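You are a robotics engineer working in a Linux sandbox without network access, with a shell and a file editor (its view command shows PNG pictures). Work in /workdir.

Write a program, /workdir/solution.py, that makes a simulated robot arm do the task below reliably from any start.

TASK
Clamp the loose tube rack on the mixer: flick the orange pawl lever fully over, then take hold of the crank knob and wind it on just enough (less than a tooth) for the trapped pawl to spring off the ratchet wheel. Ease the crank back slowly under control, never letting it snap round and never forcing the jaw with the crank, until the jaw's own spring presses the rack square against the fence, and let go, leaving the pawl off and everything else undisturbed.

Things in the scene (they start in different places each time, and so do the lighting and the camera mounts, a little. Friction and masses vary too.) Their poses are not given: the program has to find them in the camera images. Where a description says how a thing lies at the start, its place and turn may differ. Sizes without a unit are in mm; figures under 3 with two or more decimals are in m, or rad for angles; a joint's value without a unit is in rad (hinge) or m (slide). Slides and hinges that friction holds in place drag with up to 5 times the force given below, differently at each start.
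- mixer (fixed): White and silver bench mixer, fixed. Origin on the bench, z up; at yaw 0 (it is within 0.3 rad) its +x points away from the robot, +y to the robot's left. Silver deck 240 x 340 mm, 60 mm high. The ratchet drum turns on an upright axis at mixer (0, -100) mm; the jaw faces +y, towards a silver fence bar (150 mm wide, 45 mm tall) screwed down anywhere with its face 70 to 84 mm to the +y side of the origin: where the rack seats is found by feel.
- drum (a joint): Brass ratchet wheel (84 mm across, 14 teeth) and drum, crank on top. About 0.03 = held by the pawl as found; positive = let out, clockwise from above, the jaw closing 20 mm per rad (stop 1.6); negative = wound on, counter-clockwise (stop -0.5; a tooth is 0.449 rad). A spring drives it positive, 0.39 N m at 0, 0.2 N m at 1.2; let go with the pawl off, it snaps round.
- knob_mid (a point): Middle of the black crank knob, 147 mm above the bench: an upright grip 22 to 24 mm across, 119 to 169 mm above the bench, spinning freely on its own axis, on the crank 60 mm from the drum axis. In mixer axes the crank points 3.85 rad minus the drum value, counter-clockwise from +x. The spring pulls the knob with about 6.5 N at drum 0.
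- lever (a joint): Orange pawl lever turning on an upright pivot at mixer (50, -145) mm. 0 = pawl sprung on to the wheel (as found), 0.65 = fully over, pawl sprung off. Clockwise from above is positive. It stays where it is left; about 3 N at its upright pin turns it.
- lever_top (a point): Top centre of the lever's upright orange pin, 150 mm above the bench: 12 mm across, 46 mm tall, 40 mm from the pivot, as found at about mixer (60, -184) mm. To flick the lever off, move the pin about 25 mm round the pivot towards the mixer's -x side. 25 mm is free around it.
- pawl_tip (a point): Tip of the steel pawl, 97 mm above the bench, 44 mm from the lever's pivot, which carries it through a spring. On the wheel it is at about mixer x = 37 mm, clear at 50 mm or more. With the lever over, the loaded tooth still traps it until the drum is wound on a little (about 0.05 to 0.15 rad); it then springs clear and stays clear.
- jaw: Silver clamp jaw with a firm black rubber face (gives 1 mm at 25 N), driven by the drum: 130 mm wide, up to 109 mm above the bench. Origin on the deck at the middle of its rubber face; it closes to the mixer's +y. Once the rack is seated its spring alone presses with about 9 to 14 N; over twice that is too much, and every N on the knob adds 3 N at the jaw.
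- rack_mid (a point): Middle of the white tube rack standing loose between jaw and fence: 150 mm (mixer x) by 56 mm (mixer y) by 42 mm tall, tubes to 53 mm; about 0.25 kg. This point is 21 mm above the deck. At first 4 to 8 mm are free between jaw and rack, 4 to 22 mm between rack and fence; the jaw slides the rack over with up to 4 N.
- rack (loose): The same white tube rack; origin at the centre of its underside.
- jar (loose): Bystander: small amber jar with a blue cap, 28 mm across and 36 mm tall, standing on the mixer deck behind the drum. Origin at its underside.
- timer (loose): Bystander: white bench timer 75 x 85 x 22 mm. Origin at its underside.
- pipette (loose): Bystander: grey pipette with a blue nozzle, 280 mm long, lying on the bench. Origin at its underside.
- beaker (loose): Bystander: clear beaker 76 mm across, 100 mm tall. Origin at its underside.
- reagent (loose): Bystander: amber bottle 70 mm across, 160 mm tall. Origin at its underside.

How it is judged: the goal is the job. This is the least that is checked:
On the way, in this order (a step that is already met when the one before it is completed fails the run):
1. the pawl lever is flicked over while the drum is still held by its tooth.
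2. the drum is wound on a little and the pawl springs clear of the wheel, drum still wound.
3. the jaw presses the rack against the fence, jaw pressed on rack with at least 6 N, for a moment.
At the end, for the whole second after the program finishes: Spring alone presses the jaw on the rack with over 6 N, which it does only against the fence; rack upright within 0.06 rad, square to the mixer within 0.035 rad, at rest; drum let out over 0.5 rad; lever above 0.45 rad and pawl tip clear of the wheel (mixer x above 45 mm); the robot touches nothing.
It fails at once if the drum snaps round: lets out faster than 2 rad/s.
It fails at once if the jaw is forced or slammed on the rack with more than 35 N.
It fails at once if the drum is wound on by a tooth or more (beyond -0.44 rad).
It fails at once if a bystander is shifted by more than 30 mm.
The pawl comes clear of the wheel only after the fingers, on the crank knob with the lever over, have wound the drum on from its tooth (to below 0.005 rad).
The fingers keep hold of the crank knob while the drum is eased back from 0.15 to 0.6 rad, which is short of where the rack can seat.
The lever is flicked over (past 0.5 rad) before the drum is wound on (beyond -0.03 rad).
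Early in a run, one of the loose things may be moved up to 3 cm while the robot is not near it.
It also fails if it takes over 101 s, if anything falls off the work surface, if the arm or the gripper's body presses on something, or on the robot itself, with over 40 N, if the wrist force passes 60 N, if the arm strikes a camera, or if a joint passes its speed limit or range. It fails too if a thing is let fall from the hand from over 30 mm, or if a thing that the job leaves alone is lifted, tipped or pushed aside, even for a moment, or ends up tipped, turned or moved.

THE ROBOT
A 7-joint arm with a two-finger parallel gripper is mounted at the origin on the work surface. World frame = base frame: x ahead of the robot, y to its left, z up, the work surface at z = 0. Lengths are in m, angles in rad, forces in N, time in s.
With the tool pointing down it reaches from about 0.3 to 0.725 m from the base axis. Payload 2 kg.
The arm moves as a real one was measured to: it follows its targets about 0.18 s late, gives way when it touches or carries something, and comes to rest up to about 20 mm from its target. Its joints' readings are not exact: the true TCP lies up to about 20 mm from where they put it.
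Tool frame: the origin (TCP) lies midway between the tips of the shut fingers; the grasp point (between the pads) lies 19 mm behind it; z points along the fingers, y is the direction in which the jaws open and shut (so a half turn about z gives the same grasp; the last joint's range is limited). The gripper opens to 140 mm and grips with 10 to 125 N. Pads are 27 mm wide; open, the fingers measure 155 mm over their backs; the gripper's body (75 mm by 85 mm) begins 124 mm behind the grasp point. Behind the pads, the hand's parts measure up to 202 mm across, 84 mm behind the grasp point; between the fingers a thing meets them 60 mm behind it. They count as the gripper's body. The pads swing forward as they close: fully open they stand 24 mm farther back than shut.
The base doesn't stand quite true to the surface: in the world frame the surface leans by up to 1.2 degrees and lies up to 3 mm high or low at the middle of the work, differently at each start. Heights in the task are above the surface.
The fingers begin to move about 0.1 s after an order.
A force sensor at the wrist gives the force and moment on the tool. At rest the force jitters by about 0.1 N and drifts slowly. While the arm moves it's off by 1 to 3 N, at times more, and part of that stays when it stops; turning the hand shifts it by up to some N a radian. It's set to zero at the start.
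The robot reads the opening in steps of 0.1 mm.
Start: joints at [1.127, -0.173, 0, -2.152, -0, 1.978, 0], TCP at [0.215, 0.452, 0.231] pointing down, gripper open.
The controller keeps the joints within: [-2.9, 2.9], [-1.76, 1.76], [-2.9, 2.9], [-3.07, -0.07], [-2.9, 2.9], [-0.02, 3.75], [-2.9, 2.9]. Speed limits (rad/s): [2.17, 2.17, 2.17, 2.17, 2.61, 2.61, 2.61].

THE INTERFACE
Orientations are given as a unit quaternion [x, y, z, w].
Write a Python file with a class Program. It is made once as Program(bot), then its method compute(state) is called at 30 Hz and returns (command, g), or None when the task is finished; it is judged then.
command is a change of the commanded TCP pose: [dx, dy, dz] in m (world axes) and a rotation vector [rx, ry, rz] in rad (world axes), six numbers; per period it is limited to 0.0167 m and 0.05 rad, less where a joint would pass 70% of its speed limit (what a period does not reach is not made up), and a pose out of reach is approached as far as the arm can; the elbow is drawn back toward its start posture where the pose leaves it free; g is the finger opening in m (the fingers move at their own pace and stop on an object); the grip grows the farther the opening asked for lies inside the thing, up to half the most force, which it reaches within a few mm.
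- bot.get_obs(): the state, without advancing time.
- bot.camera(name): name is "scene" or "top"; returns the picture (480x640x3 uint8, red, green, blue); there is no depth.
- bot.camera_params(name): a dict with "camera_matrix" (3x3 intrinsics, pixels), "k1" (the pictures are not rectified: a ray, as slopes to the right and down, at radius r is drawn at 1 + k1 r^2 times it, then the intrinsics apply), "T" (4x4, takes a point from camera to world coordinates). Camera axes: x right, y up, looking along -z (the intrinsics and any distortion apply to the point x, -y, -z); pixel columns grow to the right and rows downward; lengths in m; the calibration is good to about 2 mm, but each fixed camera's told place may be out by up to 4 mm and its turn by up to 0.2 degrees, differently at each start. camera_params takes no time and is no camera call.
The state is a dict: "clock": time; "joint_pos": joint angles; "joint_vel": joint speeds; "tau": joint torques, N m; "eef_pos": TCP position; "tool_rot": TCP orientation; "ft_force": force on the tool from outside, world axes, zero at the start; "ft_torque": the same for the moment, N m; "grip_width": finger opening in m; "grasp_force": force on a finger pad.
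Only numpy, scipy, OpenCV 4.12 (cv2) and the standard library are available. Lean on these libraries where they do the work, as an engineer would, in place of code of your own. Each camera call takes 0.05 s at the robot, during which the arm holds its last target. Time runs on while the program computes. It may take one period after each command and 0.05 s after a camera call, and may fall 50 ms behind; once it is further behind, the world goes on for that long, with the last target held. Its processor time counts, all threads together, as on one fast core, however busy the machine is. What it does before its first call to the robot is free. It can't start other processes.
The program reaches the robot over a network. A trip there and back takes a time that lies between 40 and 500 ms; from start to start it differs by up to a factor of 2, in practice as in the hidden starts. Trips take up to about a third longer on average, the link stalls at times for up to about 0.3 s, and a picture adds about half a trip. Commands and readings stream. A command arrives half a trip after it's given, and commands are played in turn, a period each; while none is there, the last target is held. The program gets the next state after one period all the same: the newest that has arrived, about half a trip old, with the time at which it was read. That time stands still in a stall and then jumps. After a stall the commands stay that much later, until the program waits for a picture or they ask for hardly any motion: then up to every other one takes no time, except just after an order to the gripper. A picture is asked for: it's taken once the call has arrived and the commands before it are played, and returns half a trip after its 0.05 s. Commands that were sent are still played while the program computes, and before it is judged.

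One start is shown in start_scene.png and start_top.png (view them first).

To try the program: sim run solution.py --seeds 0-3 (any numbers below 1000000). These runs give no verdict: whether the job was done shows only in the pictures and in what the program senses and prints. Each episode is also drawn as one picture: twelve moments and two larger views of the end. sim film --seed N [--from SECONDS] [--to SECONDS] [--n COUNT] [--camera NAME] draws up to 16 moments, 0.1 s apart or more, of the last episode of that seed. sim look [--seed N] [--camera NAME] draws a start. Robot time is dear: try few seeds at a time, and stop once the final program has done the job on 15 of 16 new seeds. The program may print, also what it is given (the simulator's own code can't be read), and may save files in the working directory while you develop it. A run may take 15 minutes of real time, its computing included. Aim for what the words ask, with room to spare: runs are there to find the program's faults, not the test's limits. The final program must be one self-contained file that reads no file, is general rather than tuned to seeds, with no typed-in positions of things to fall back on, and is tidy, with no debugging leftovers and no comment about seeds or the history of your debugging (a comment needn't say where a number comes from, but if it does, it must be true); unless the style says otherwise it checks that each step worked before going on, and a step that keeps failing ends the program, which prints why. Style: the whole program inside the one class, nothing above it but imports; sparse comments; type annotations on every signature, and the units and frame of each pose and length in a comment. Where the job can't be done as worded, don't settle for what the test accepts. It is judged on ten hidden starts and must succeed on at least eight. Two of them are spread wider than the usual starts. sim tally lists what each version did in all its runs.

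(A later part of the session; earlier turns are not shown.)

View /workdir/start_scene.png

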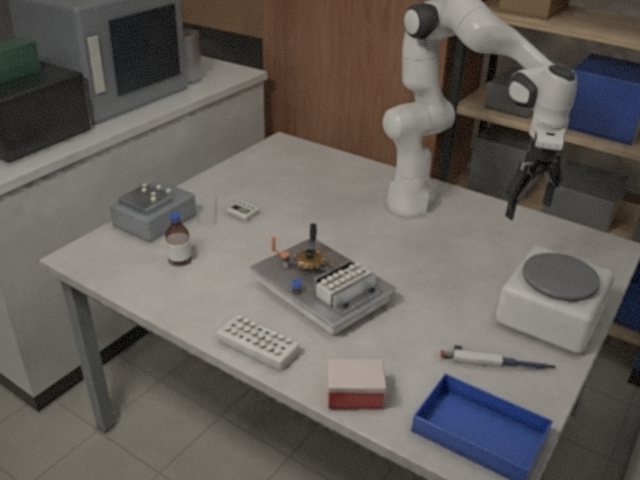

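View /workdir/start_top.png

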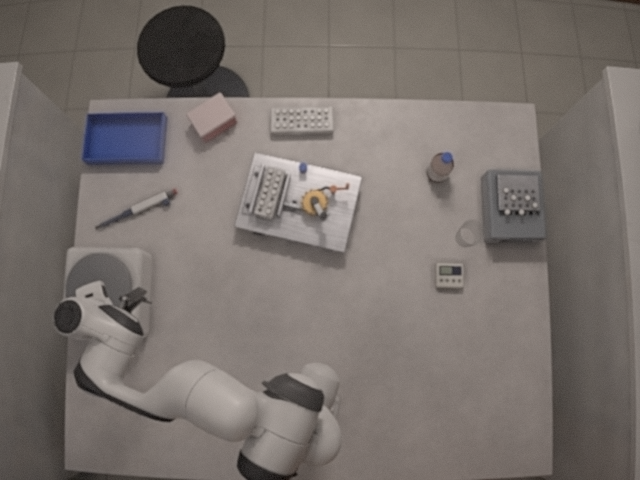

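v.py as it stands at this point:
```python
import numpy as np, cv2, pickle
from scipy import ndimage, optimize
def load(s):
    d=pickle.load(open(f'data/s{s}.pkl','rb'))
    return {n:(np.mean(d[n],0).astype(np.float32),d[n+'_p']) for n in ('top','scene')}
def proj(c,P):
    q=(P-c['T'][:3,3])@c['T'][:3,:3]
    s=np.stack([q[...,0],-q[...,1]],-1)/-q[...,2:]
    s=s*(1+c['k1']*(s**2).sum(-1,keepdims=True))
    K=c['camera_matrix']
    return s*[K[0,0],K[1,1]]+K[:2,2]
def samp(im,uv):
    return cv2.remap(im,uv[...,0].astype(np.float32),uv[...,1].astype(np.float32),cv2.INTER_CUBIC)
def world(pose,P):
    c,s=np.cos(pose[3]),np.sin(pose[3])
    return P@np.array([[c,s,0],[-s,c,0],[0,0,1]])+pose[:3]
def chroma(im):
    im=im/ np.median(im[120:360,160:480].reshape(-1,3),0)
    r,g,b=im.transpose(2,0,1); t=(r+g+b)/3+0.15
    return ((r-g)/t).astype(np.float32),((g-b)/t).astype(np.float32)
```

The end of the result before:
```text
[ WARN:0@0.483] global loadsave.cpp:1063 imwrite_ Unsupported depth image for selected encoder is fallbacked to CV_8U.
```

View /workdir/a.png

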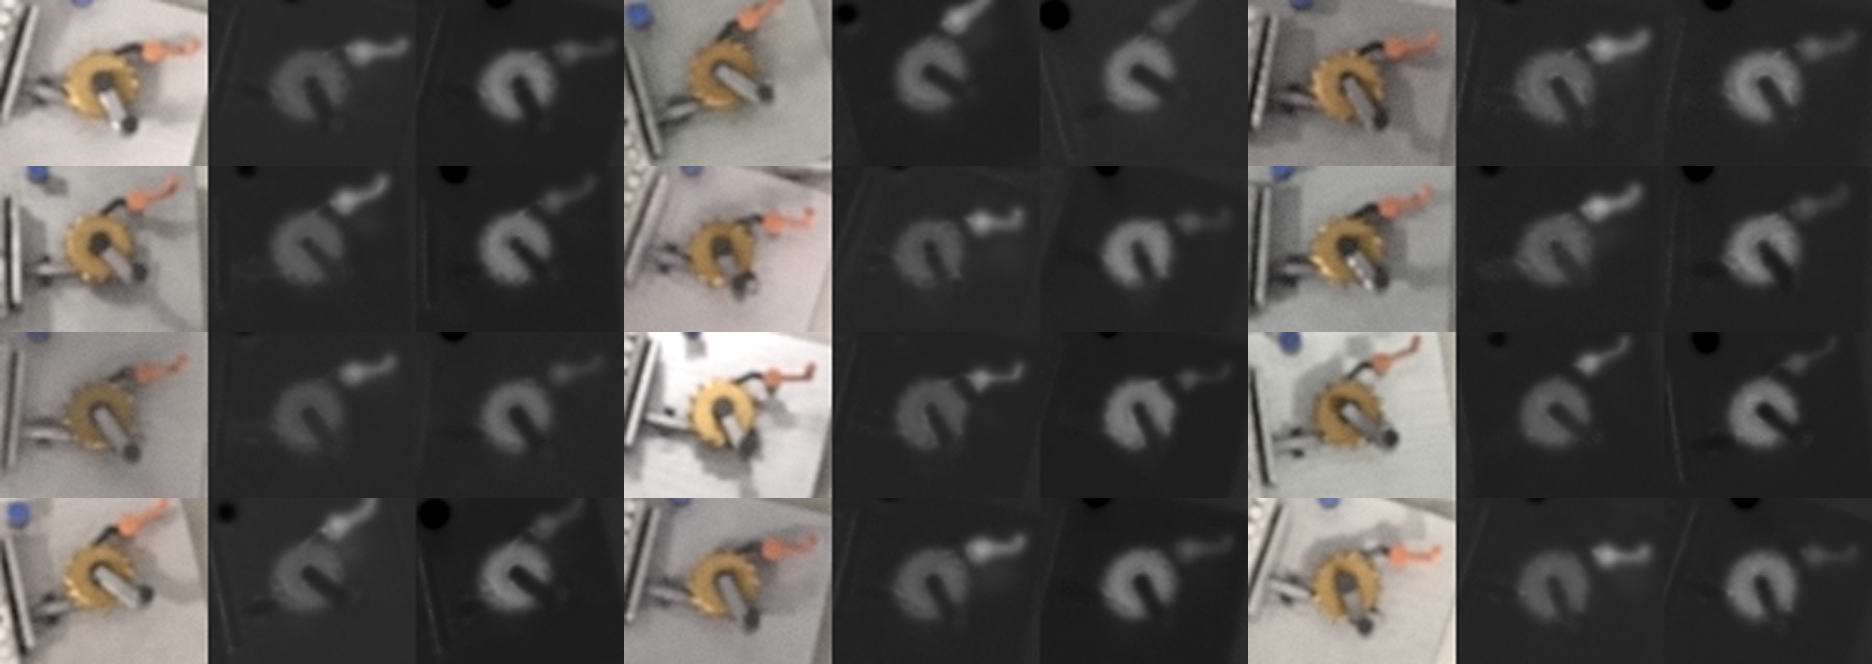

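```bash
cd /workdir; cat >> v.py <<'E'
from scipy.special import expit
A=np.linspace(0,2*np.pi,16,endpoint=False); RING=np.stack([np.cos(A),np.sin(A)],1)
def cyl(c,r,z0,z1):
    p=np.asarray(c)+r*RING
    return np.vstack([np.c_[p,np.full(16,z)] for z in (z0,z1)])
def bar(a,b,w,z0,z1):
    a=np.asarray(a);b=np.asarray(b);d=(b-a)/np.linalg.norm(b-a);n=np.array([-d[1],d[0]])*w/2
    p=np.array([a+n,a-n,b+n,b-n])
    return np.vstack([np.c_[p,np.full(4,z)] for z in (z0,z1)])
D=np.array([0,-.1]);PV=np.array([.05,-.145])
def knob(q): return D+.06*np.array([np.cos(3.85-q),np.sin(3.85-q)])
def pin(l): a=np.arctan2(-39,10)-l; return PV+.04*np.array([np.cos(a),np.sin(a)])
G0=dict(wr=.039,w0=.092,w1=.102,hr=.012,c0=.108,c1=.116,cw=.018,lr=.011,l0=.1,l1=.108,lw=.008)
def parts(q,l,g=G0):
    return [cyl(D,g['wr'],g['w0'],g['w1']),cyl(D,g['hr'],g['w1'],g['c1']),bar(D,knob(q),g['cw'],g['c0'],g['c1']),cyl(knob(q),.0115,.119,.169),
      cyl(PV,g['lr'],g['l0'],g['l1']),bar(PV,pin(l),g['lw'],g['l0'],g['l1']),cyl(pin(l),.006,.104,.15)]
def cover(uv,px):
    h=uv[cv2.convexHull(uv.astype(np.float32),returnPoints=False)[:,0]]
    e=np.roll(h,-1,0)-h; n=np.stack([e[:,1],-e[:,0]],1)/np.linalg.norm(e,axis=1,keepdims=True)
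    return expit(-(n@px.T-(n*h).sum(1)[:,None]).max(0)/0.65)
def layers(c,ps,px):
    L=[];free=np.ones(len(px))
    for p in ps[::-1]:
        a=cover(proj(c,p),px); L.append(a*free); free=free*(1-a)
    return np.stack(L[::-1]+[free],1)
def coarse(im,c):
    rg,gb=chroma(im)
    xs=np.arange(.25,.85,.003);ys=np.arange(-.45,.35,.003)
    P=np.stack([*np.meshgrid(xs,ys,indexing='ij'),np.full((len(xs),len(ys)),.1)],-1)
    uv=proj(c,P); R=samp(rg,uv);Y=samp(gb,uv)
    dog=lambda m,s: cv2.GaussianBlur(m,(0,0),s/.003)-cv2.GaussianBlur(m,(0,0),2.5*s/.003)
    W=dog(Y,.02);O=dog(R-.5*Y,.008)
    best=[]
    for yaw in np.arange(-.6,.61,.04):
        o=world(np.array([0,0,0,yaw]),np.r_[PV-D,0])[:2]/.003
        sc=np.minimum(W,ndimage.shift(O,-o,order=1))
        sc=np.clip(W,0,None)*np.clip(ndimage.shift(O,-o,order=1),0,None)
        i=np.unravel_index(sc.argmax(),sc.shape); best.append((sc[i],yaw,P[i]))
    s,yaw,p=max(best,key=lambda b:b[0])
    p=p-world(np.array([0,0,0,yaw]),np.r_[D,.1])
    return np.r_[p,yaw],s
def patch(im,c,pose,m=6):
    uv=proj(c,world(pose,np.vstack(parts(.03,0))));lo=uv.min(0).astype(int)-m;hi=uv.max(0).astype(int)+m
    u,v=np.meshgrid(np.arange(lo[0],hi[0]),np.arange(lo[1],hi[1]))
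    return np.c_[u.ravel(),v.ravel()].astype(float),np.stack([x[v,u].ravel() for x in chroma(im)],1),u.shape
def res(c,px,y,pose,q,l,g=G0,sh=(0,0),full=False):
    L=layers(c,[world(pose,p) for p in parts(q,l,g)],px-sh)
    L=np.c_[L[:,0],L[:,4:7].sum(1),np.ones(len(L))]
    f=L@np.linalg.lstsq(L,y,rcond=None)[0]
    return f if full else (f-y).ravel()
E
cat > t1.py <<'E'
from v import *
import time
S=[]
for s in range(12):
    d=load(s); t=time.time(); p0,sc=coarse(*d['top']); t1=time.time()
    Pt={n:patch(*d[n],p0) for n in d}
    out=[]
    for n in d:
        r=optimize.least_squares(lambda x:res(d[n][1],*Pt[n][:2],p0+np.r_[x[:2],0,x[2]],.03,0),np.zeros(3),x_scale=[.001,.001,.01],loss='soft_l1',f_scale=.05,xtol=1e-3,ftol=1e-4)
        out+=list(r.x*1000)
    f=lambda x,g=G0,d=d,Pt=Pt,p0=p0:np.r_[res(d['top'][1],*Pt['top'][:2],p0+x[:4],.03,0,g),res(d['scene'][1],*Pt['scene'][:2],p0+x[:4],.03,0,g,sh=np.r_[x[4],0])]
    r=optimize.least_squares(f,np.zeros(5),x_scale=[.001,.001,.001,.01,.5],loss='soft_l1',f_scale=.05,xtol=1e-3,ftol=1e-4)
    print(s,p0.round(3),'%.4f'%sc,np.round(out,1),(r.x*[1e3,1e3,1e3,1e3,1]).round(1),'%.2f %.2f'%(t1-t,time.time()-t1))
    S.append((d,Pt,p0,r.x,f))
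keys=list(G0)
def F(z):
    g=dict(zip(keys,z[:len(keys)]))
    return np.concatenate([f(z[len(keys)+5*i:][:5],g) for i,(d,Pt,p0,x,f) in enumerate(S[:6])]+[(z[:len(keys)]-list(G0.values()))*30])
r=optimize.least_squares(F,np.r_[list(G0.values()),np.concatenate([s[3] for s in S[:6]])],x_scale='jac',loss='soft_l1',f_scale=.05,max_nfev=10)
print(dict(zip(keys,r.x.round(4))),r.x[len(keys):].reshape(-1,5).round(4))
rows=[]
for d,Pt,p0,x,f in S:
    t=[]
    for n in d:
        im=cv2.resize(d[n][0][...,::-1]*1.2,None,fx=4,fy=4,interpolation=cv2.INTER_CUBIC).clip(0,255).astype(np.uint8)
        sh=np.r_[x[4],0]*(n=='scene')
        for p in parts(.03,0):
            uv=(proj(d[n][1],world(p0+x[:4],p))+sh)*4+1.5
            cv2.polylines(im,[cv2.convexHull(uv.round().astype(np.int32))],True,(0,255,0),1)
        u,v=(Pt[n][0].mean(0)*4).astype(int); t.append(im[v-130:v+130,u-150:u+150])
    rows.append(np.hstack(t))
cv2.imwrite('a.png',np.vstack([np.hstack(rows[i:i+3]) for i in range(0,12,3)]))
E
OMP_NUM_THREADS=1 python3 t1.py
```

View /workdir/a.png

```text
0 [ 0.536 -0.067  0.    -0.48 ] 0.0109 [-32.9   4.6 212.3 -39.6   2.5 159. ] [-33.1   4.9   7.  204.3   2.3] 0.07 0.42
1 [0.469 0.219 0.    0.12 ] 0.0111 [-22.6 -12.6 172.7  -6.3 -11.1 136.9] [-20.3 -11.6  -5.5 162.7  -2.4] 0.06 0.41
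2 [ 0.559 -0.046  0.    -0.4  ] 0.0128 [-26.    1.9 164.3 -10.9  16.3  97.2] [-22.8   1.2  -8.  153.9   3.5] 0.06 0.35
3 [ 0.618 -0.008  0.    -0.08 ] 0.0124 [-25.   -6.5 159.3 -11.2   1.9  87.2] [-22.3  -6.4  -4.2 148.3   1.2] 0.06 0.39
4 [ 0.684  0.148  0.    -0.36 ] 0.0128 [-2.260e+01 -4.000e-01  1.385e+02 -1.190e+01  1.000e-01  6.440e+01] [-20.4  -0.5  -1.6 124.8   0.4] 0.06 0.36
5 [ 0.575  0.039  0.    -0.28 ] 0.0161 [-25.7  -3.1 159.  -13.   -3.6 103. ] [-23.9  -3.2  -2.6 150.1  -1. ] 0.06 0.39
6 [ 0.495  0.098  0.    -0.2  ] 0.0065 [-22.9  -3.5 147.9  -9.3  -2.2  75.6] [-21.4  -3.4  -2.6 140.   -0.5] 0.06 0.37
7 [ 0.636  0.08   0.    -0.2  ] 0.0104 [-12.6  -2.1  75.2  -7.4   0.6   1.9] [-10.8  -2.2   1.4  57.3   1.9] 0.07 0.34
8 [0.541 0.085 0.    0.   ] 0.0111 [-27.9 -12.5 191.9 -13.5  -6.4 114. ] [-26.8 -12.5  -4.9 190.4   0.3] 0.06 0.42
9 [ 0.607 -0.023  0.     0.   ] 0.0113 [-26.4  -9.  179.6 -13.6   5.7  90.5] [-23.7  -8.8  -4.6 168.2   3.2] 0.06 0.39
10 [ 0.6  -0.02  0.   -0.36] 0.0129 [-26.9  -0.2 174.1 -11.    8.2 109.7] [-24.1  -0.6  -6.5 163.6   1.3] 0.06 0.36
11 [ 0.52   0.101  0.    -0.4  ] 0.0128 [-21.7   0.3 133.6   2.8  -0.4  28.3] [-1.860e+01  1.000e-01 -7.100e+00  1.213e+02 -1.400e+00] 0.06 0.35
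{'wr': np.float64(0.0394), 'w0': np.float64(0.0876), 'w1': np.float64(0.0999), 'hr': np.float64(0.0), 'c0': np.float64(0.1112), 'c1': np.float64(0.1275), 'cw': np.float64(0.0172), 'lr': np.float64(0.0148), 'l0': np.float64(0.1004), 'l1': np.float64(0.1118), 'lw': np.float64(0.0098)} [[-3.0700e-02  5.2000e-03  7.7000e-03  1.8790e-01  2.0646e+00]
 [-1.8300e-02 -1.0200e-02 -5.2000e-03  1.4590e-01 -2.6450e+00]
 [-2.0700e-02  1.4000e-03 -7.0000e-03  1.3830e-01  3.1002e+00]
 [-2.0500e-02 -5.8000e-03 -3.7000e-03  1.3440e-01  9.2790e-01]
 [-1.8400e-02 -5.0000e-04 -4.0000e-04  1.1010e-01  1.7850e-01]
 [-2.2200e-02 -2.6000e-03 -1.5000e-03  1.3670e-01 -1.3376e+00]]
```

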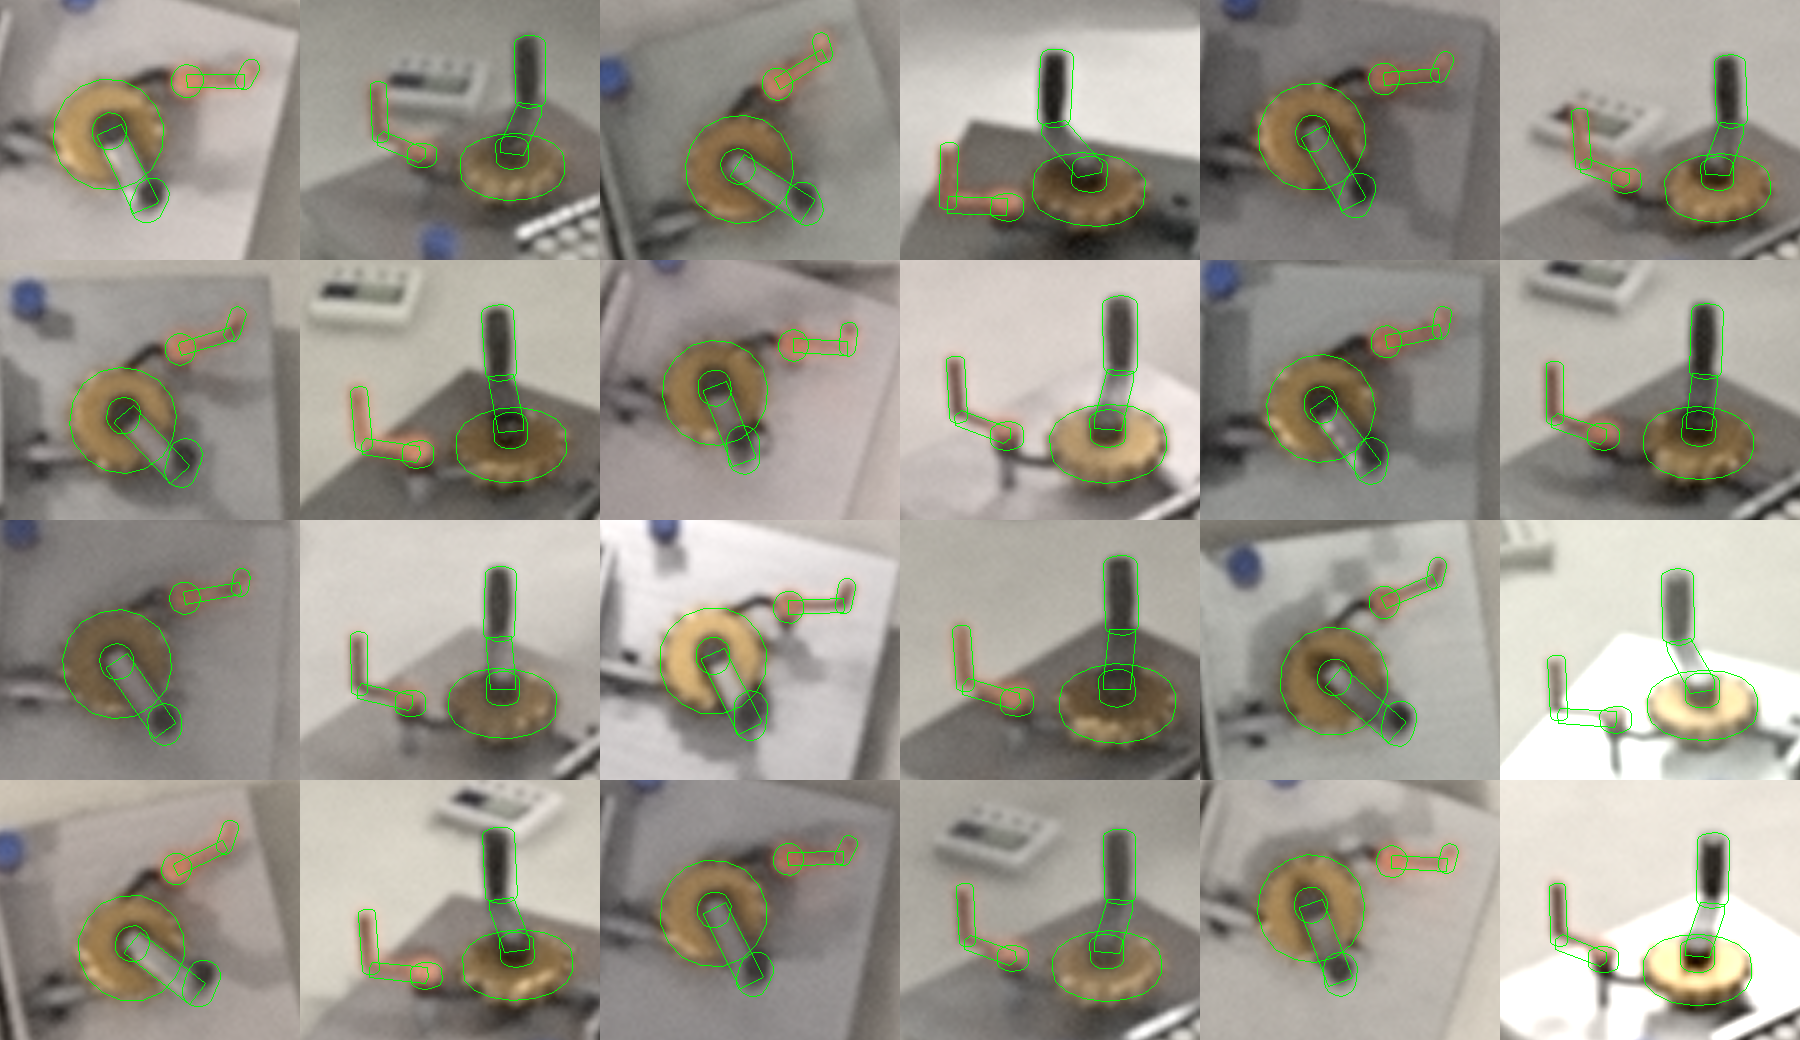

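```bash
cd /workdir; cat > ex1.py <<'E'
import sys; sys.path.insert(0,'/workdir')
import numpy as np, cv2, pickle, time, os
from scipy.spatial.transform import Rotation as Rot
E
sed -e '1,2d' v.py >> ex1.py; sed -i '2a from scipy import ndimage, optimize' ex1.py; cat >> ex1.py <<'E'
class Program:
    def __init__(s, bot):
        s.bot=bot; s.st=bot.get_obs(); s.p=s.st['eef_pos'].copy(); s.h=1.127; s.g=.14
        s.log=[];s.pics={};s.tag='';s.cam={n:bot.camera_params(n) for n in ('top','scene')}
        s.it=s.run()
    def compute(s,st):
        s.st=st; s.log.append(dict(st,p=s.p.copy(),h=s.h,g=s.g,tag=s.tag))
        try: p,h=next(s.it)
        except StopIteration:
            pickle.dump(dict(log=s.log,pics=s.pics,cam=s.cam,pose=s.pose),open('/workdir/data/e%06d.pkl'%(abs(s.cam['top']['T'][0,3])*1e7%1e6),'wb')); return None
        c=np.r_[p-s.p,0,0,h-s.h]; s.p=p.copy(); s.h=h
        return c,s.g
    def wait(s,t):
        for _ in range(int(t*30)): yield s.p,s.h
    def move(s,p,h,T):
        p0,h0=s.p.copy(),s.h; n=int(T*30)
        for i in range(1,n+1):
            u=i/n;u=u*u*(3-2*u); yield p0+(p-p0)*u,h0+(h-h0)*u
    def snap(s,name):
        s.pics[name]=({n:s.bot.camera(n) for n in s.cam},s.st)
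    def run(s):
        s.snap('0'); d={n:(s.pics['0'][0][n].astype(np.float32),s.cam[n]) for n in s.cam}
        p0,_=coarse(*d['top']);Pt={n:patch(*d[n],p0) for n in d}
        f=lambda x:np.r_[res(d['top'][1],*Pt['top'][:2],p0+x[:4],.03,0),res(d['scene'][1],*Pt['scene'][:2],p0+x[:4],.03,0,sh=np.r_[x[4],0])]
        r=optimize.least_squares(f,np.zeros(5),x_scale=[.001,.001,.001,.01,.5],loss='soft_l1',f_scale=.05,xtol=1e-3,ftol=1e-4)
        s.pose=pose=p0+r.x[:4]; yaw=pose[3]; W=lambda xy,z:world(pose,np.r_[xy,z])
        s.tag='go'; yield from s.move(W(pin(.3),.25),yaw+1.57,3)
        yield from s.move(W(pin(.3),.2),yaw+1.57,1); yield from s.wait(1.5); s.snap('a')
        s.g=0;s.tag='shut'; yield from s.wait(2); s.snap('b')
        s.g=.14;s.tag='go'; yield from s.move(W(knob(.03),.21),yaw+.68,1.5); yield from s.wait(1); s.snap('c')
        yield from s.move(W(knob(.03),.21),yaw-.34,1.5); yield from s.wait(1); s.snap('d')
        s.g=.0; yield from s.wait(1.5); s.snap('e')
        for k in range(2):
            s.tag='arc'
            for q in np.arange(.03,1.4,.008): yield W(knob(q),.21),s.h
            s.tag='stop';yield from s.wait(1)
            s.tag='back';yield from s.move(W(knob(.03),.21),s.h,1.5); yield from s.wait(.5)
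        s.tag='down'; f0=s.st['ft_force'].copy()
        while s.st['ft_force'][2]-f0[2]<10 and s.p[2]>.12: yield s.p-[0,0,.0005],s.h
        s.tag='hold'; yield from s.wait(1); s.snap('f')
        yield from s.move(W(knob(.03),.21),s.h,1.5); yield from s.wait(.5)
E
sim run ex1.py --seeds 0-1; ls data pics
```

```text
seed 0: ran (43.18 s, 0.12 s of it while the program computed)
  peaks (forces smoothed over 0.04 s; joint_speed as a share of its limit): {'wrist_N': 16.01, 'joint_speed': 0.37}
seed 1: ran (42.78 s, 0.18 s of it while the program computed)
  peaks (forces smoothed over 0.04 s; joint_speed as a share of its limit): {'wrist_N': 11.36, 'joint_speed': 0.37}
seed 0 drawn, picture: /workdir/pics/film_16_0.png
seed 1 drawn, picture: /workdir/pics/film_16_1.png
2 run
data:
e818556.pkl
e947029.pkl
s0.pkl
s1.pkl
s10.pkl
s11.pkl
s2.pkl
s3.pkl
s4.pkl
s5.pkl
s6.pkl
s7.pkl
s8.pkl
s9.pkl

pics:
film_16_0.png
film_16_1.png
look_1.png
```

```bash
cd /workdir; python3 -c "import matplotlib; print(matplotlib.__version__)"; cat > t2.py <<'E'
from v import *
rows=[]
for f in ('e818556','e947029'):
    d=pickle.load(open(f'data/{f}.pkl','rb'))
    for n in ('top','scene'):
        t=[]
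        for k in 'abcdef':
            ims,st=d['pics'][k]; uv=proj(d['cam'][n],st['eef_pos']); u,v=uv.astype(int)
            im=cv2.resize(ims[n][...,::-1],None,fx=3,fy=3,interpolation=cv2.INTER_CUBIC)
            cv2.circle(im,tuple((uv*3+1).astype(int)),3,(0,255,0),-1)
            t.append(im[v*3-200:v*3+100,u*3-150:u*3+150])
        rows.append(np.hstack(t))
cv2.imwrite('a.png',np.vstack(rows))
E
python3 t2.py
```

View /workdir/a.png

View /workdir/pics/film_16_0.png

```text
Traceback (most recent call last):
  File "<string>", line 1, in <module>
    import matplotlib; print(matplotlib.__version__)
    ^^^^^^^^^^^^^^^^^
ModuleNotFoundError: No module named 'matplotlib'
```

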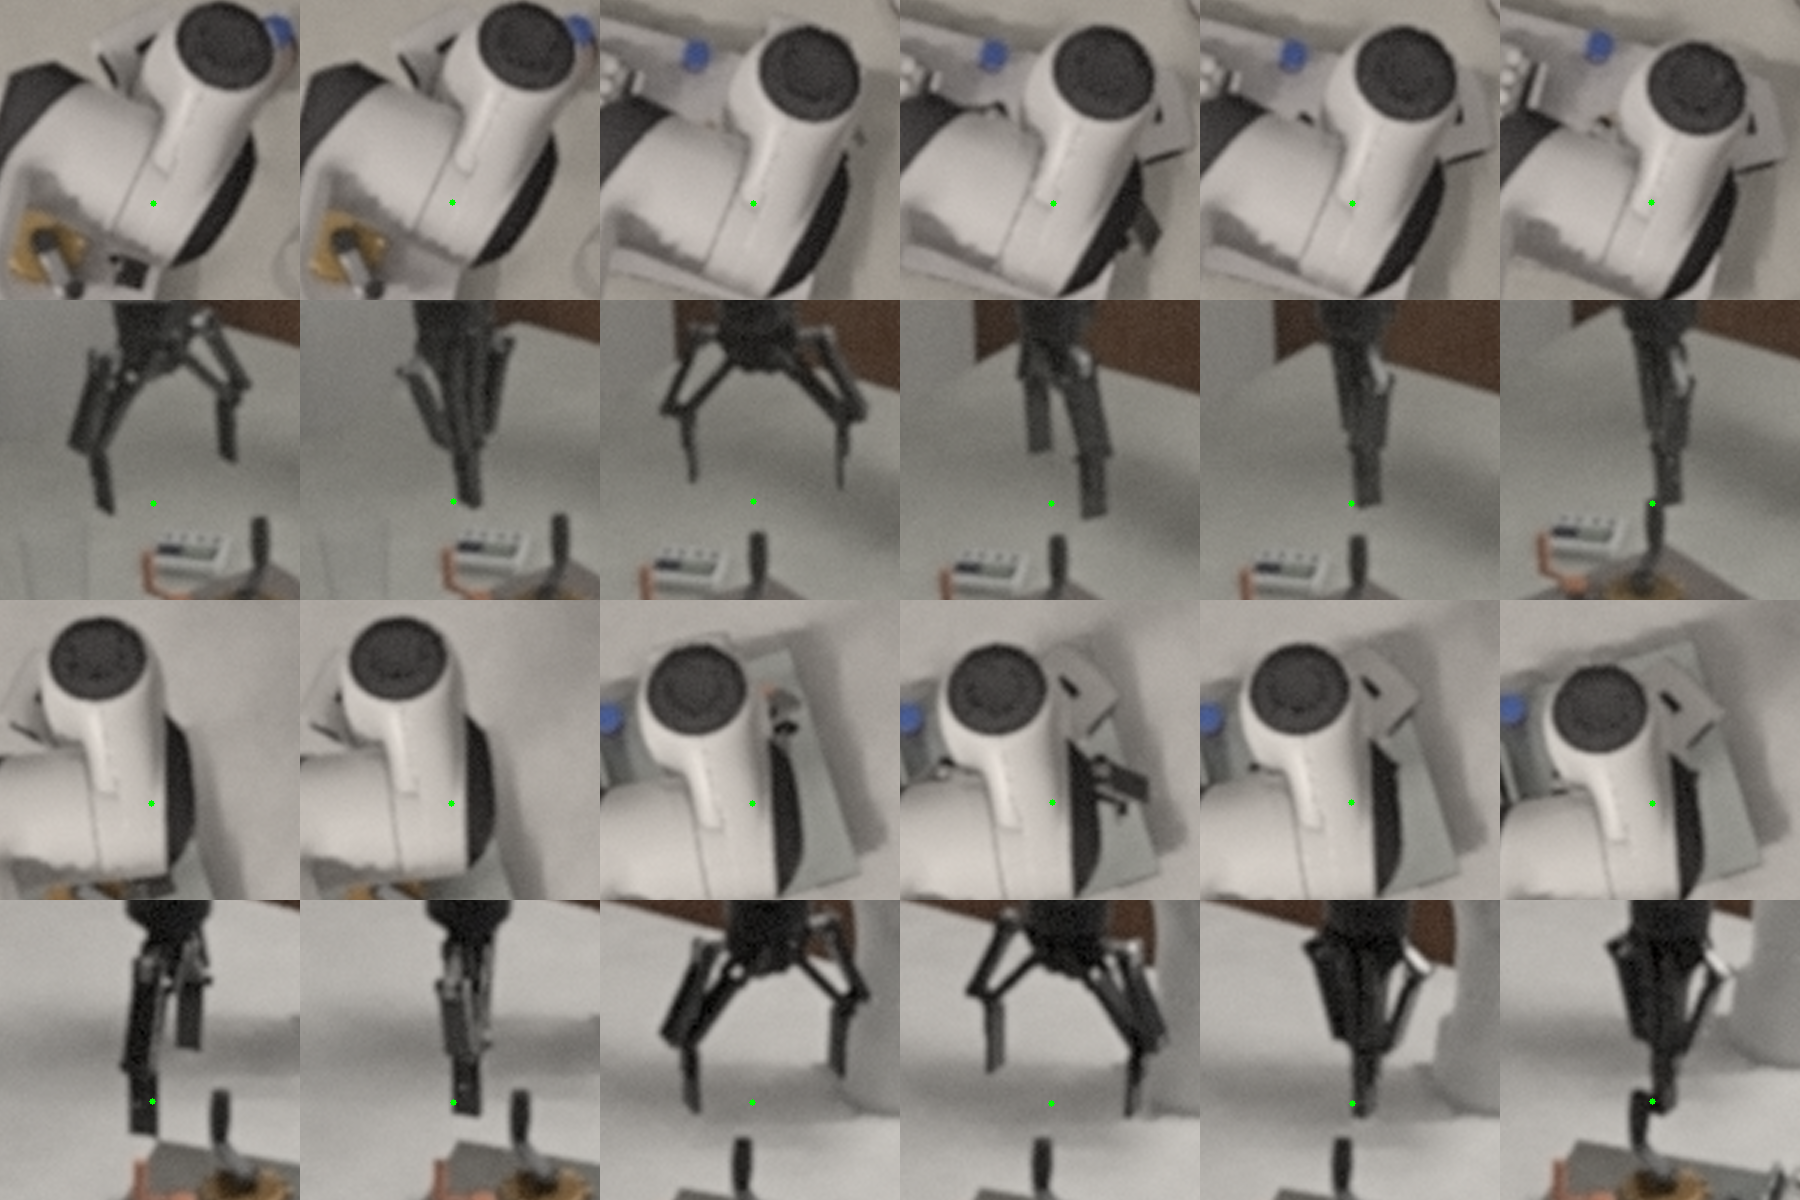

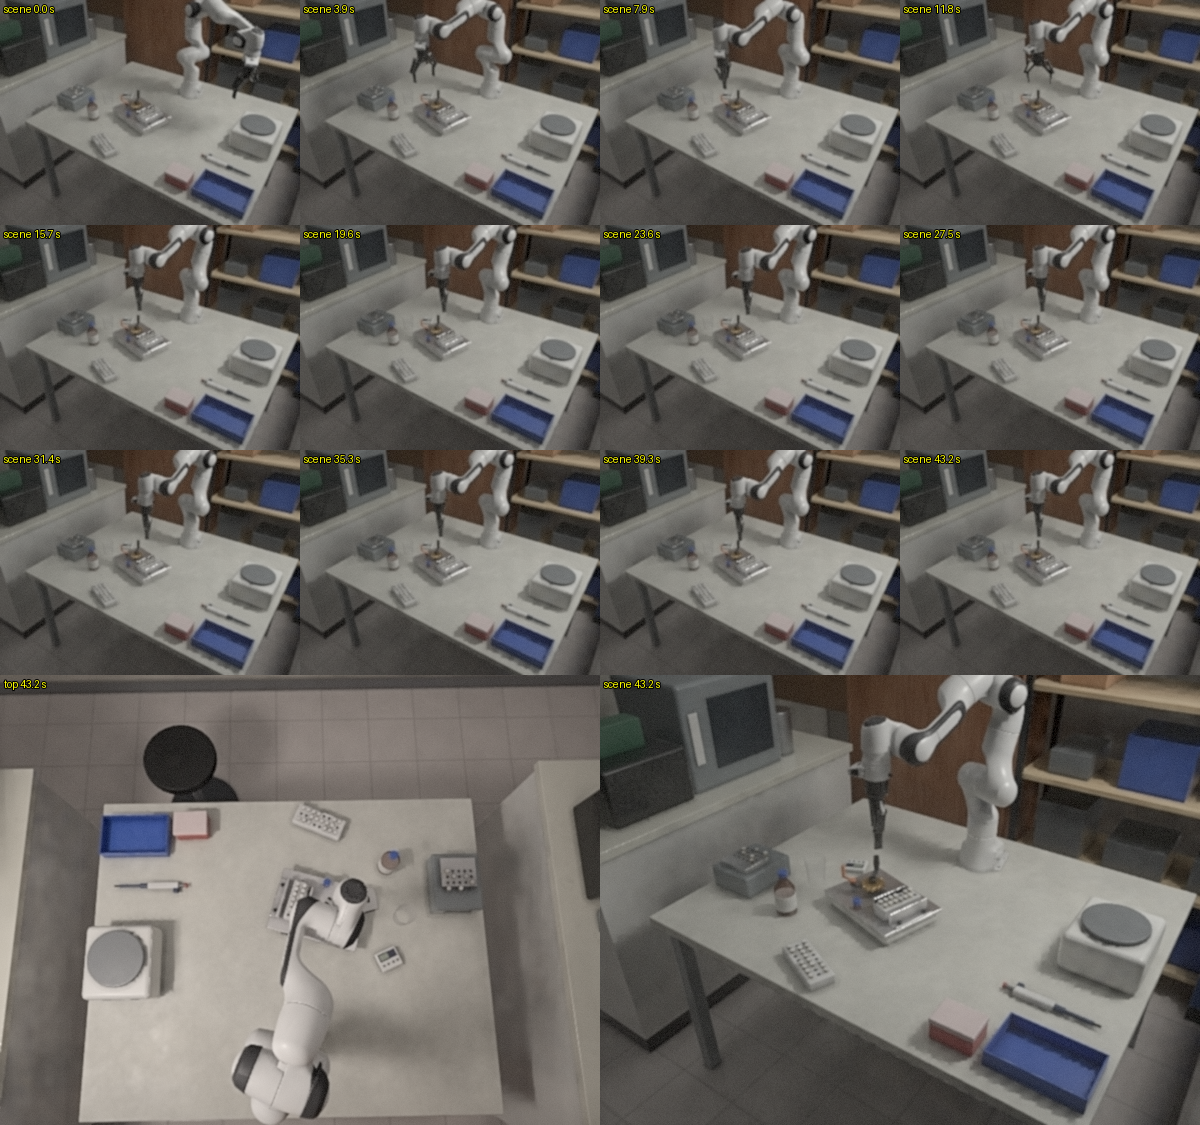

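```bash
cd /workdir; cat > pl.py <<'E'
import numpy as np, cv2
COL=[(0,0,220),(0,150,0),(220,0,0),(0,0,0),(200,0,200),(0,160,200)]
def plot(t,panels,tags=None,W=1800,H=220):
    out=[]
    for name,Y in panels:
        Y=np.asarray(Y,float).reshape(len(t),-1); im=np.full((H,W,3),255,np.uint8)
        lo,hi=np.nanmin(Y),np.nanmax(Y); hi+=1e-6
        X=((t-t[0])/(t[-1]-t[0])*(W-60)+50); fy=lambda y:H-12-(y-lo)/(hi-lo)*(H-30)
        st=10**np.floor(np.log10((hi-lo)/4)); st*=[m for m in (1,2,5,10) if (hi-lo)/(st*m)<10][0]
        for y in np.arange(np.ceil(lo/st)*st,hi,st):
            cv2.line(im,(50,int(fy(y))),(W,int(fy(y))),(225,225,225)); cv2.putText(im,'%.3g'%round(y,6),(2,int(fy(y))+4),0,.4,(0,0,0))
        for x in np.arange(np.ceil(t[0]),t[-1],2):
            u=int(np.interp(x,t,X)); cv2.putText(im,'%d'%x,(u,H-1),0,.35,(0,0,0))
        if tags is not None:
            for i in range(1,len(t)):
                if tags[i]!=tags[i-1]: cv2.line(im,(int(X[i]),0),(int(X[i]),H),(190,190,190)); cv2.putText(im,str(tags[i]),(int(X[i]),24),0,.4,(90,90,90))
        for k in range(Y.shape[1]): cv2.polylines(im,[np.c_[X,fy(np.nan_to_num(Y[:,k]))].astype(np.int32)],False,COL[k%6],1,cv2.LINE_AA)
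        cv2.putText(im,name,(60,12),0,.5,(0,0,0)); out.append(im)
    return np.vstack(out)
E
python3 - <<'E'
from pl import *; import pickle
from scipy.spatial.transform import Rotation as R
o=[]
for f in ('e818556','e947029'):
    L=pickle.load(open(f'data/{f}.pkl','rb'))['log']; g=lambda k:np.array([l[k] for l in L])
    rv=(R.from_quat(g('tool_rot'))*(R.from_euler('z',g('h'))*R.from_euler('x',np.pi)).inv()).as_rotvec()
    o.append(plot(g('clock'),[('err mm',(g('eef_pos')-g('p')).clip(-.02,.02)*1e3),('rot',rv.clip(-.04,.04)),('F',g('ft_force').clip(-6,6)),('w',np.c_[g('grip_width')*1e3,g('grasp_force')])],g('tag'),H=180))
cv2.imwrite('a.png',np.vstack(o))
E
```

View /workdir/a.png

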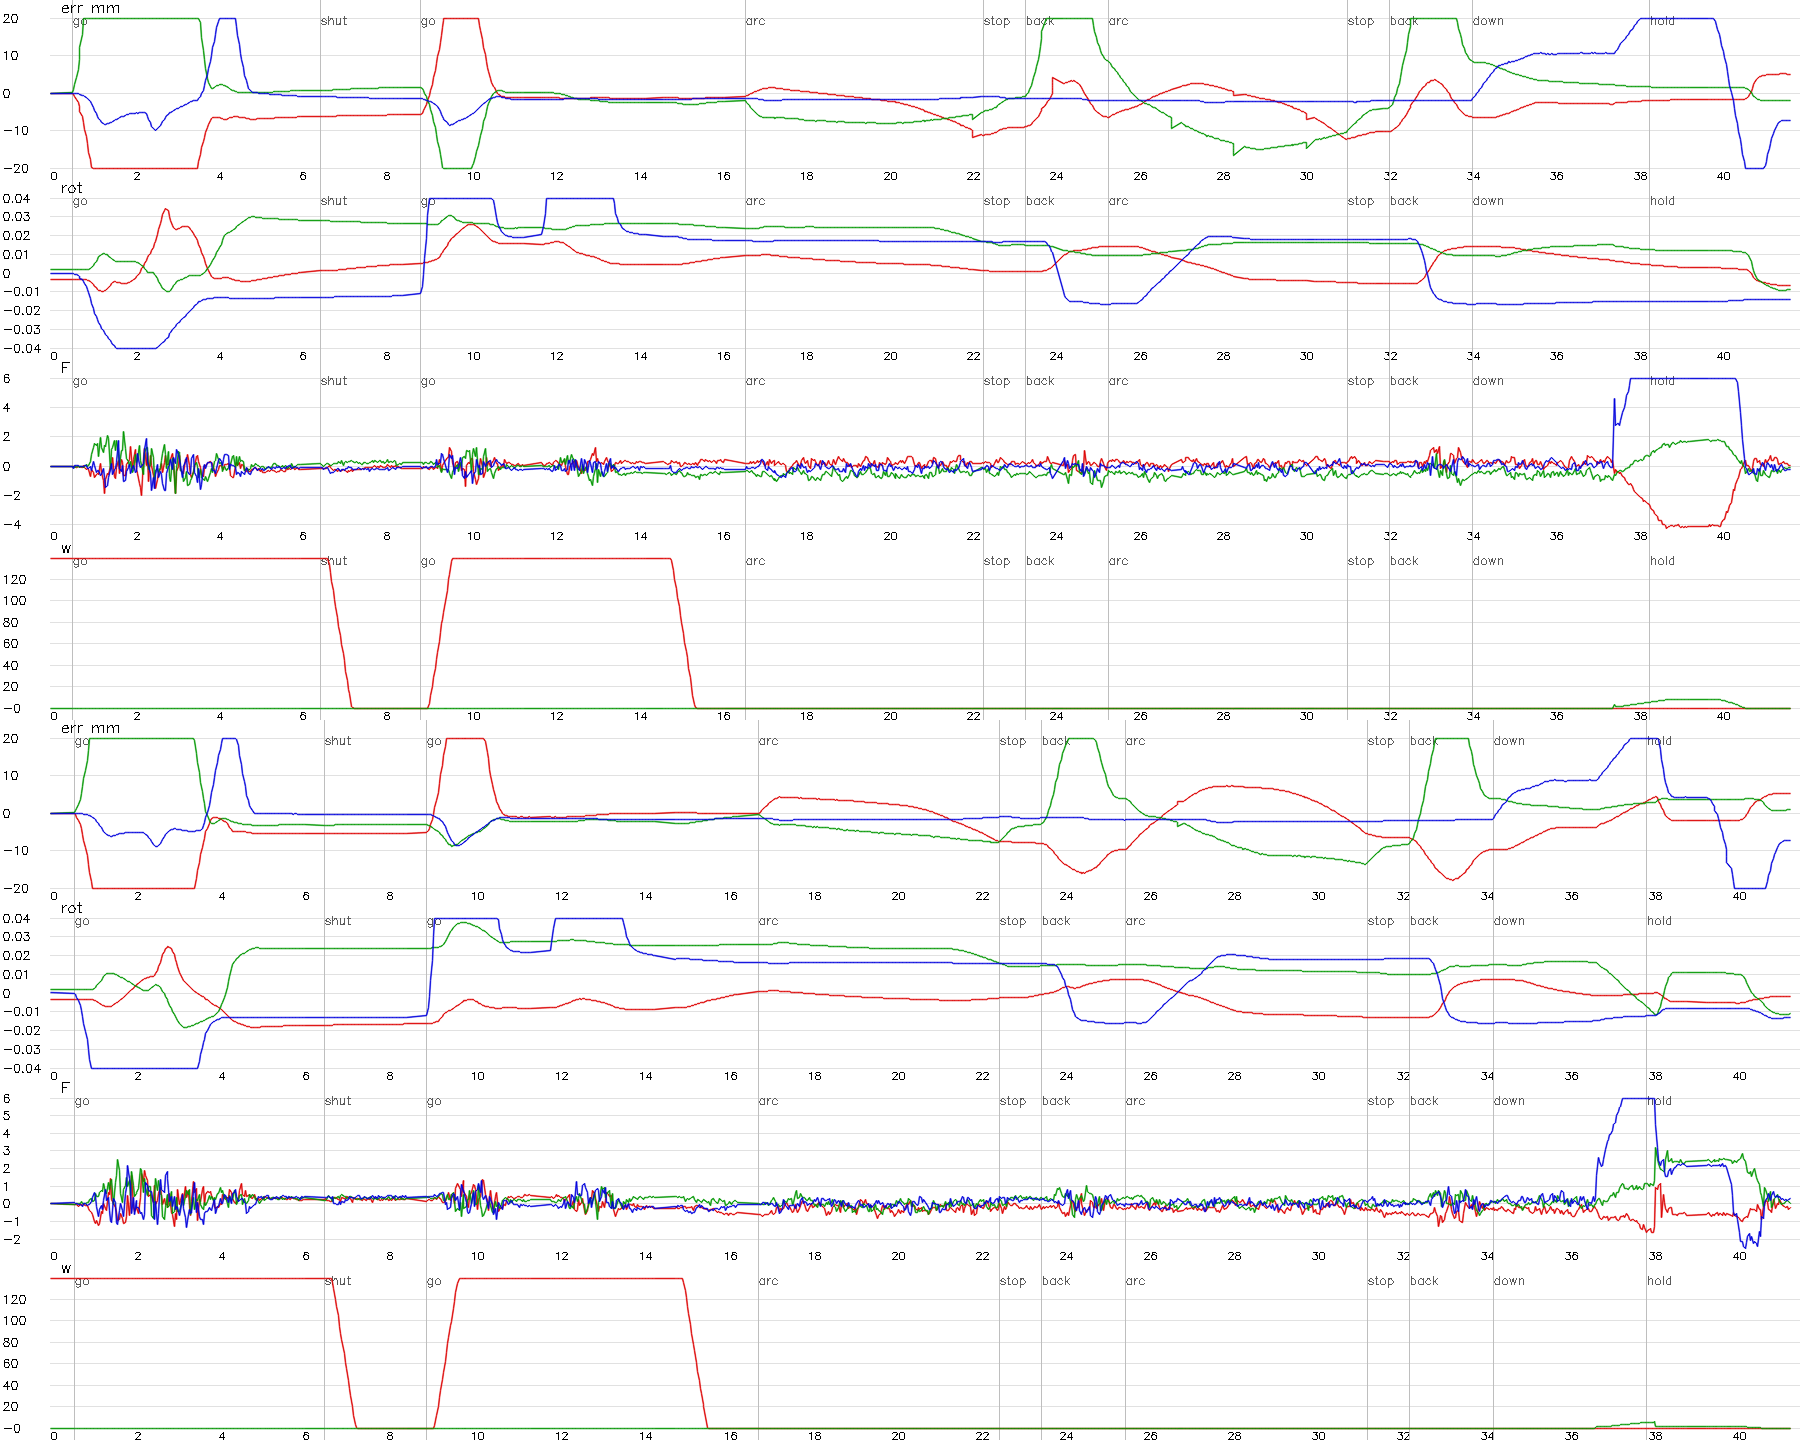

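```bash
cd /workdir; cat > t3.py <<'E'
from v import *
from scipy.spatial.transform import Rotation as R
import itertools
def box(hx,y0,y1,z0,z1): return np.array(list(itertools.product((-hx,hx),(y0,y1),(z0,z1))))
T=[]
for f in ('e818556','e947029'):
    d=pickle.load(open(f'data/{f}.pkl','rb')); c=d['cam']['scene']; bg=d['pics']['0'][0]['scene'].mean(2)
    print(f,d['pose'], d['log'][-1]['joint_pos'])
    for k in 'be':
        ims,st=d['pics'][k]; im=ims['scene'].mean(2); Rm=R.from_quat(st['tool_rot'])
        tip=proj(c,st['eef_pos']); u0,v0=tip.astype(int)
        u,v=np.meshgrid(np.arange(u0-16,u0+17),np.arange(v0-9,v0+14)); px=np.c_[u.ravel(),v.ravel()].astype(float)
        def rr(x):
            a=cover(proj(c,st['eef_pos']+Rm.apply(box(.0135,-x[2],x[2],-.08,0)))+x[:2],px); b=bg[v,u].ravel()
            L=np.c_[a,(1-a)*b,(1-a)*b*(px[:,0]-u0),(1-a)*b*(px[:,1]-v0)]; y=im[v,u].ravel()
            return L@np.linalg.lstsq(L,y,rcond=None)[0]-y
        r=optimize.least_squares(rr,[3,0,.007],x_scale=[1,1,.002]); print(k,r.x.round(4),np.std(r.fun))
        t=cv2.resize(ims['scene'][v0-40:v0+20,u0-30:u0+30,::-1],None,fx=7,fy=7,interpolation=cv2.INTER_CUBIC)
        uv=(proj(c,st['eef_pos']+Rm.apply(box(.0135,-r.x[2],r.x[2],-.06,0)))+r.x[:2]-[u0-30,v0-40])*7+3
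        cv2.polylines(t,[cv2.convexHull(uv.round().astype(np.int32))],True,(0,255,0),1);T.append(t)
    for l in d['log']:
        if l['grasp_force']>0: print('touch',l['eef_pos'],l['eef_pos']-world(d['pose'],np.r_[knob(.03),.169]));break
cv2.imwrite('a.png',np.hstack(T))
E
python3 t3.py
```

View /workdir/a.png

```text
e818556 [ 0.50316067 -0.06237394  0.00694868 -0.2763509 ] [-0.3832014  -0.27934611 -0.02182412 -2.31923884 -0.00975457  2.05076212
  0.2307233 ]
b [5.0795e+00 2.3720e-01 4.7000e-03] 4.008678906485835
e [5.5705e+00 4.6110e-01 1.3000e-03] 5.147600719634929
touch [ 0.41783656 -0.17991482  0.17606776] [-0.00282393  0.00214356  0.00011908]
e947029 [ 0.44862971  0.20765539 -0.00548928  0.28296963] [ 0.16645583 -0.30565429 -0.02215729 -2.37775689 -0.01177644  2.0829217
  0.22114428]
b [ 4.1897  4.1209 -0.    ] 6.162161687176282
e [3.4026 2.5566 0.0041] 6.869009482370747
touch [0.43838973 0.06327147 0.17608984] [-0.00381734  0.00083796  0.01257912]
```

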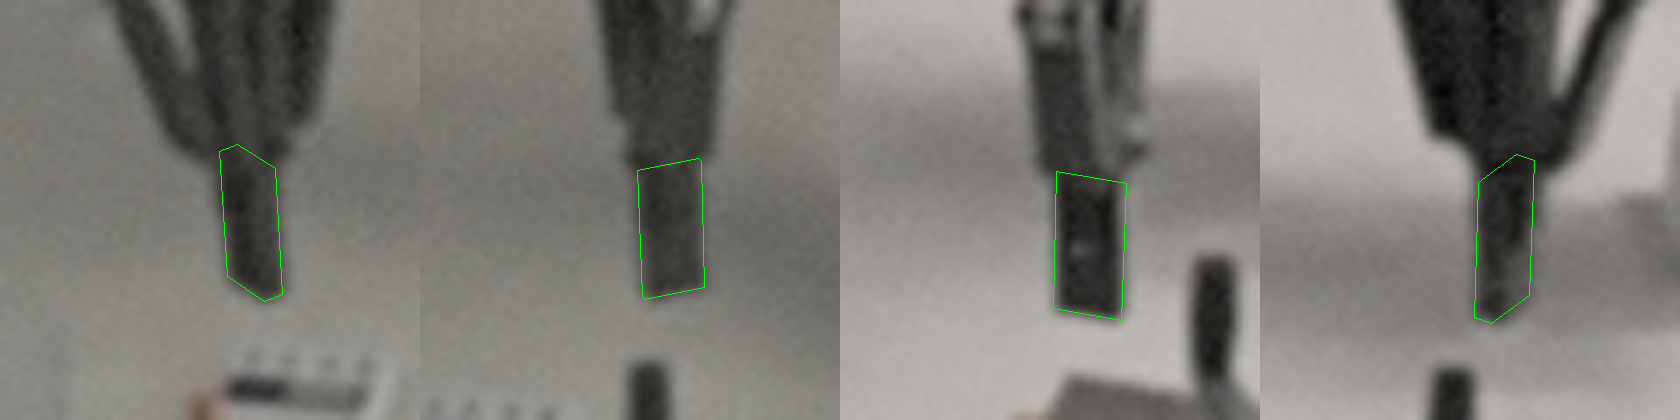

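```bash
cd /workdir; cat > t4.py <<'E'
from v import *
g=dict(wr=.0395,w0=.090,w1=.101,hr=.013,c0=.111,c1=.119,cw=.017,lr=.014,l0=.1,l1=.11,lw=.009)
S=[]
for s in range(12):
    d=load(s); p0,sc=coarse(*d['top'])
    Pt={n:patch(*d[n],p0,8) for n in d}
    kw=dict(loss='soft_l1',f_scale=.05,xtol=1e-3,ftol=1e-4)
    r=optimize.least_squares(lambda x:res(d['top'][1],*Pt['top'][:2],p0+np.r_[x[:2],0,x[2]],.03,0,g),np.zeros(3),x_scale=[.001,.001,.01],**kw)
    p=p0+np.r_[r.x[:2],0,r.x[2]]
    Pt={n:patch(*d[n],p,8) for n in d}
    r2=optimize.least_squares(lambda x:res(d['scene'][1],*Pt['scene'][:2],p,.03,0,g,sh=x),np.zeros(2),**kw)
    im,c=d['scene']; im=im.mean(2)
    top=proj(c,world(p,np.r_[knob(.03),.169]))+r2.x; u0,v0=top.round().astype(int)
    u,v=np.meshgrid(np.arange(u0-9,u0+10),np.arange(v0-7,v0+9)); px=np.c_[u.ravel(),v.ravel()].astype(float)
    def rr(x):
        a=cover(proj(c,world(p,np.vstack([cyl(knob(.03),.0115,.119,.163),cyl(knob(.03),.008,.119,.169)])))+r2.x+x,px)
        L=np.c_[a,(1-a),(1-a)*(px[:,0]-u0),(1-a)*(px[:,1]-v0)]; y=im[v,u].ravel()
        return L@np.linalg.lstsq(L,y,rcond=None)[0]-y
    r3=optimize.least_squares(rr,[0,0.])
    # deck-edge yaw
    im,c=d['top']; gr=cv2.GaussianBlur(im.mean(2),(0,0),.6)
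    t=np.linspace(-1,1,80)
    def sc(x):
        q=p+np.r_[x[:2],0,x[2]];tot=0
        for P,n in ((np.c_[t*0+.12,t*.16],[1,0]),(np.c_[t*0-.12,t*.16],[1,0]),(np.c_[t*.11,t*0+.17],[0,1]),(np.c_[t*.11,t*0-.17],[0,1])):
            a,b=[ndimage.map_coordinates(gr,proj(c,world(q,np.c_[P+k*.002*np.array(n),t*0+.06])).T[::-1],order=3,prefilter=False) for k in (1,-1)]
            tot+=np.abs(a-b).mean()
        return -tot
    r4=optimize.minimize(sc,np.zeros(3),method='Nelder-Mead',options=dict(initial_simplex=np.vstack([np.zeros(3),np.diag([.002,.002,.01])])))
    print(s,p.round(3),'shift',r2.x.round(1),'knob',r3.x.round(2),'deck',(r4.x*1e3).round(1), 'R2 %.2f %.2f'%tuple(1-np.var(a.fun)/Pt[n][1].var(0).mean() for a,n in ((r,'top'),(r2,'scene'))))
E
OMP_NUM_THREADS=1 python3 t4.py
```

```text
0 [ 0.504 -0.063  0.    -0.272] shift [ 2.6 -2.4] knob [-0.67 -0.01] deck [  4.3   5.8 -16.5] R2 0.91 0.74
1 [0.447 0.207 0.    0.288] shift [-2.6  1.7] knob [-0.45  0.52] deck [  2.8  -5.9 -40.1] R2 0.92 0.84
2 [ 0.534 -0.044  0.    -0.244] shift [3.  2.3] knob [-0.82  0.22] deck [ -1.5 -11.    4.9] R2 0.90 0.81
3 [ 0.594 -0.015  0.     0.072] shift [0.8 1.1] knob [-0.06  0.58] deck [  4.    0.6 -14.1] R2 0.82 0.83
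4 [ 0.662  0.147  0.    -0.229] shift [0.2 0.2] knob [0.05 0.31] deck [  1.8  -0.8 -22.8] R2 0.91 0.83
5 [ 0.55   0.036  0.    -0.127] shift [-1.3  0.5] knob [-0.67 -0.05] deck [  0.5   2.8 -20.9] R2 0.85 0.79
6 [ 0.472  0.094  0.    -0.056] shift [-0.6  0.5] knob [-0.11  0.19] deck [  0.5  -1.9 -18.2] R2 0.91 0.85
7 [ 0.624  0.078  0.    -0.135] shift [ 1.8 -0.9] knob [0.2  0.18] deck [  6.1   2.  -33.4] R2 0.90 0.87
8 [0.514 0.073 0.    0.187] shift [0.1 1. ] knob [-0.02  1.33] deck [  0.8   2.  -15.7] R2 0.79 0.71
9 [ 0.581 -0.032  0.     0.175] shift [2.7 1.2] knob [-0.56  0.43] deck [ -0.9  10.8 -45.1] R2 0.90 0.81
10 [ 0.574 -0.021  0.    -0.193] shift [0.9 1.8] knob [-0.33  0.09] deck [  1.1  -0.1 -20.3] R2 0.91 0.86
11 [ 0.499  0.101  0.    -0.271] shift [-1.7  1.9] knob [-0.    1.28] deck [ -5.9 -19.2 -11.2] R2 0.92 0.63
```

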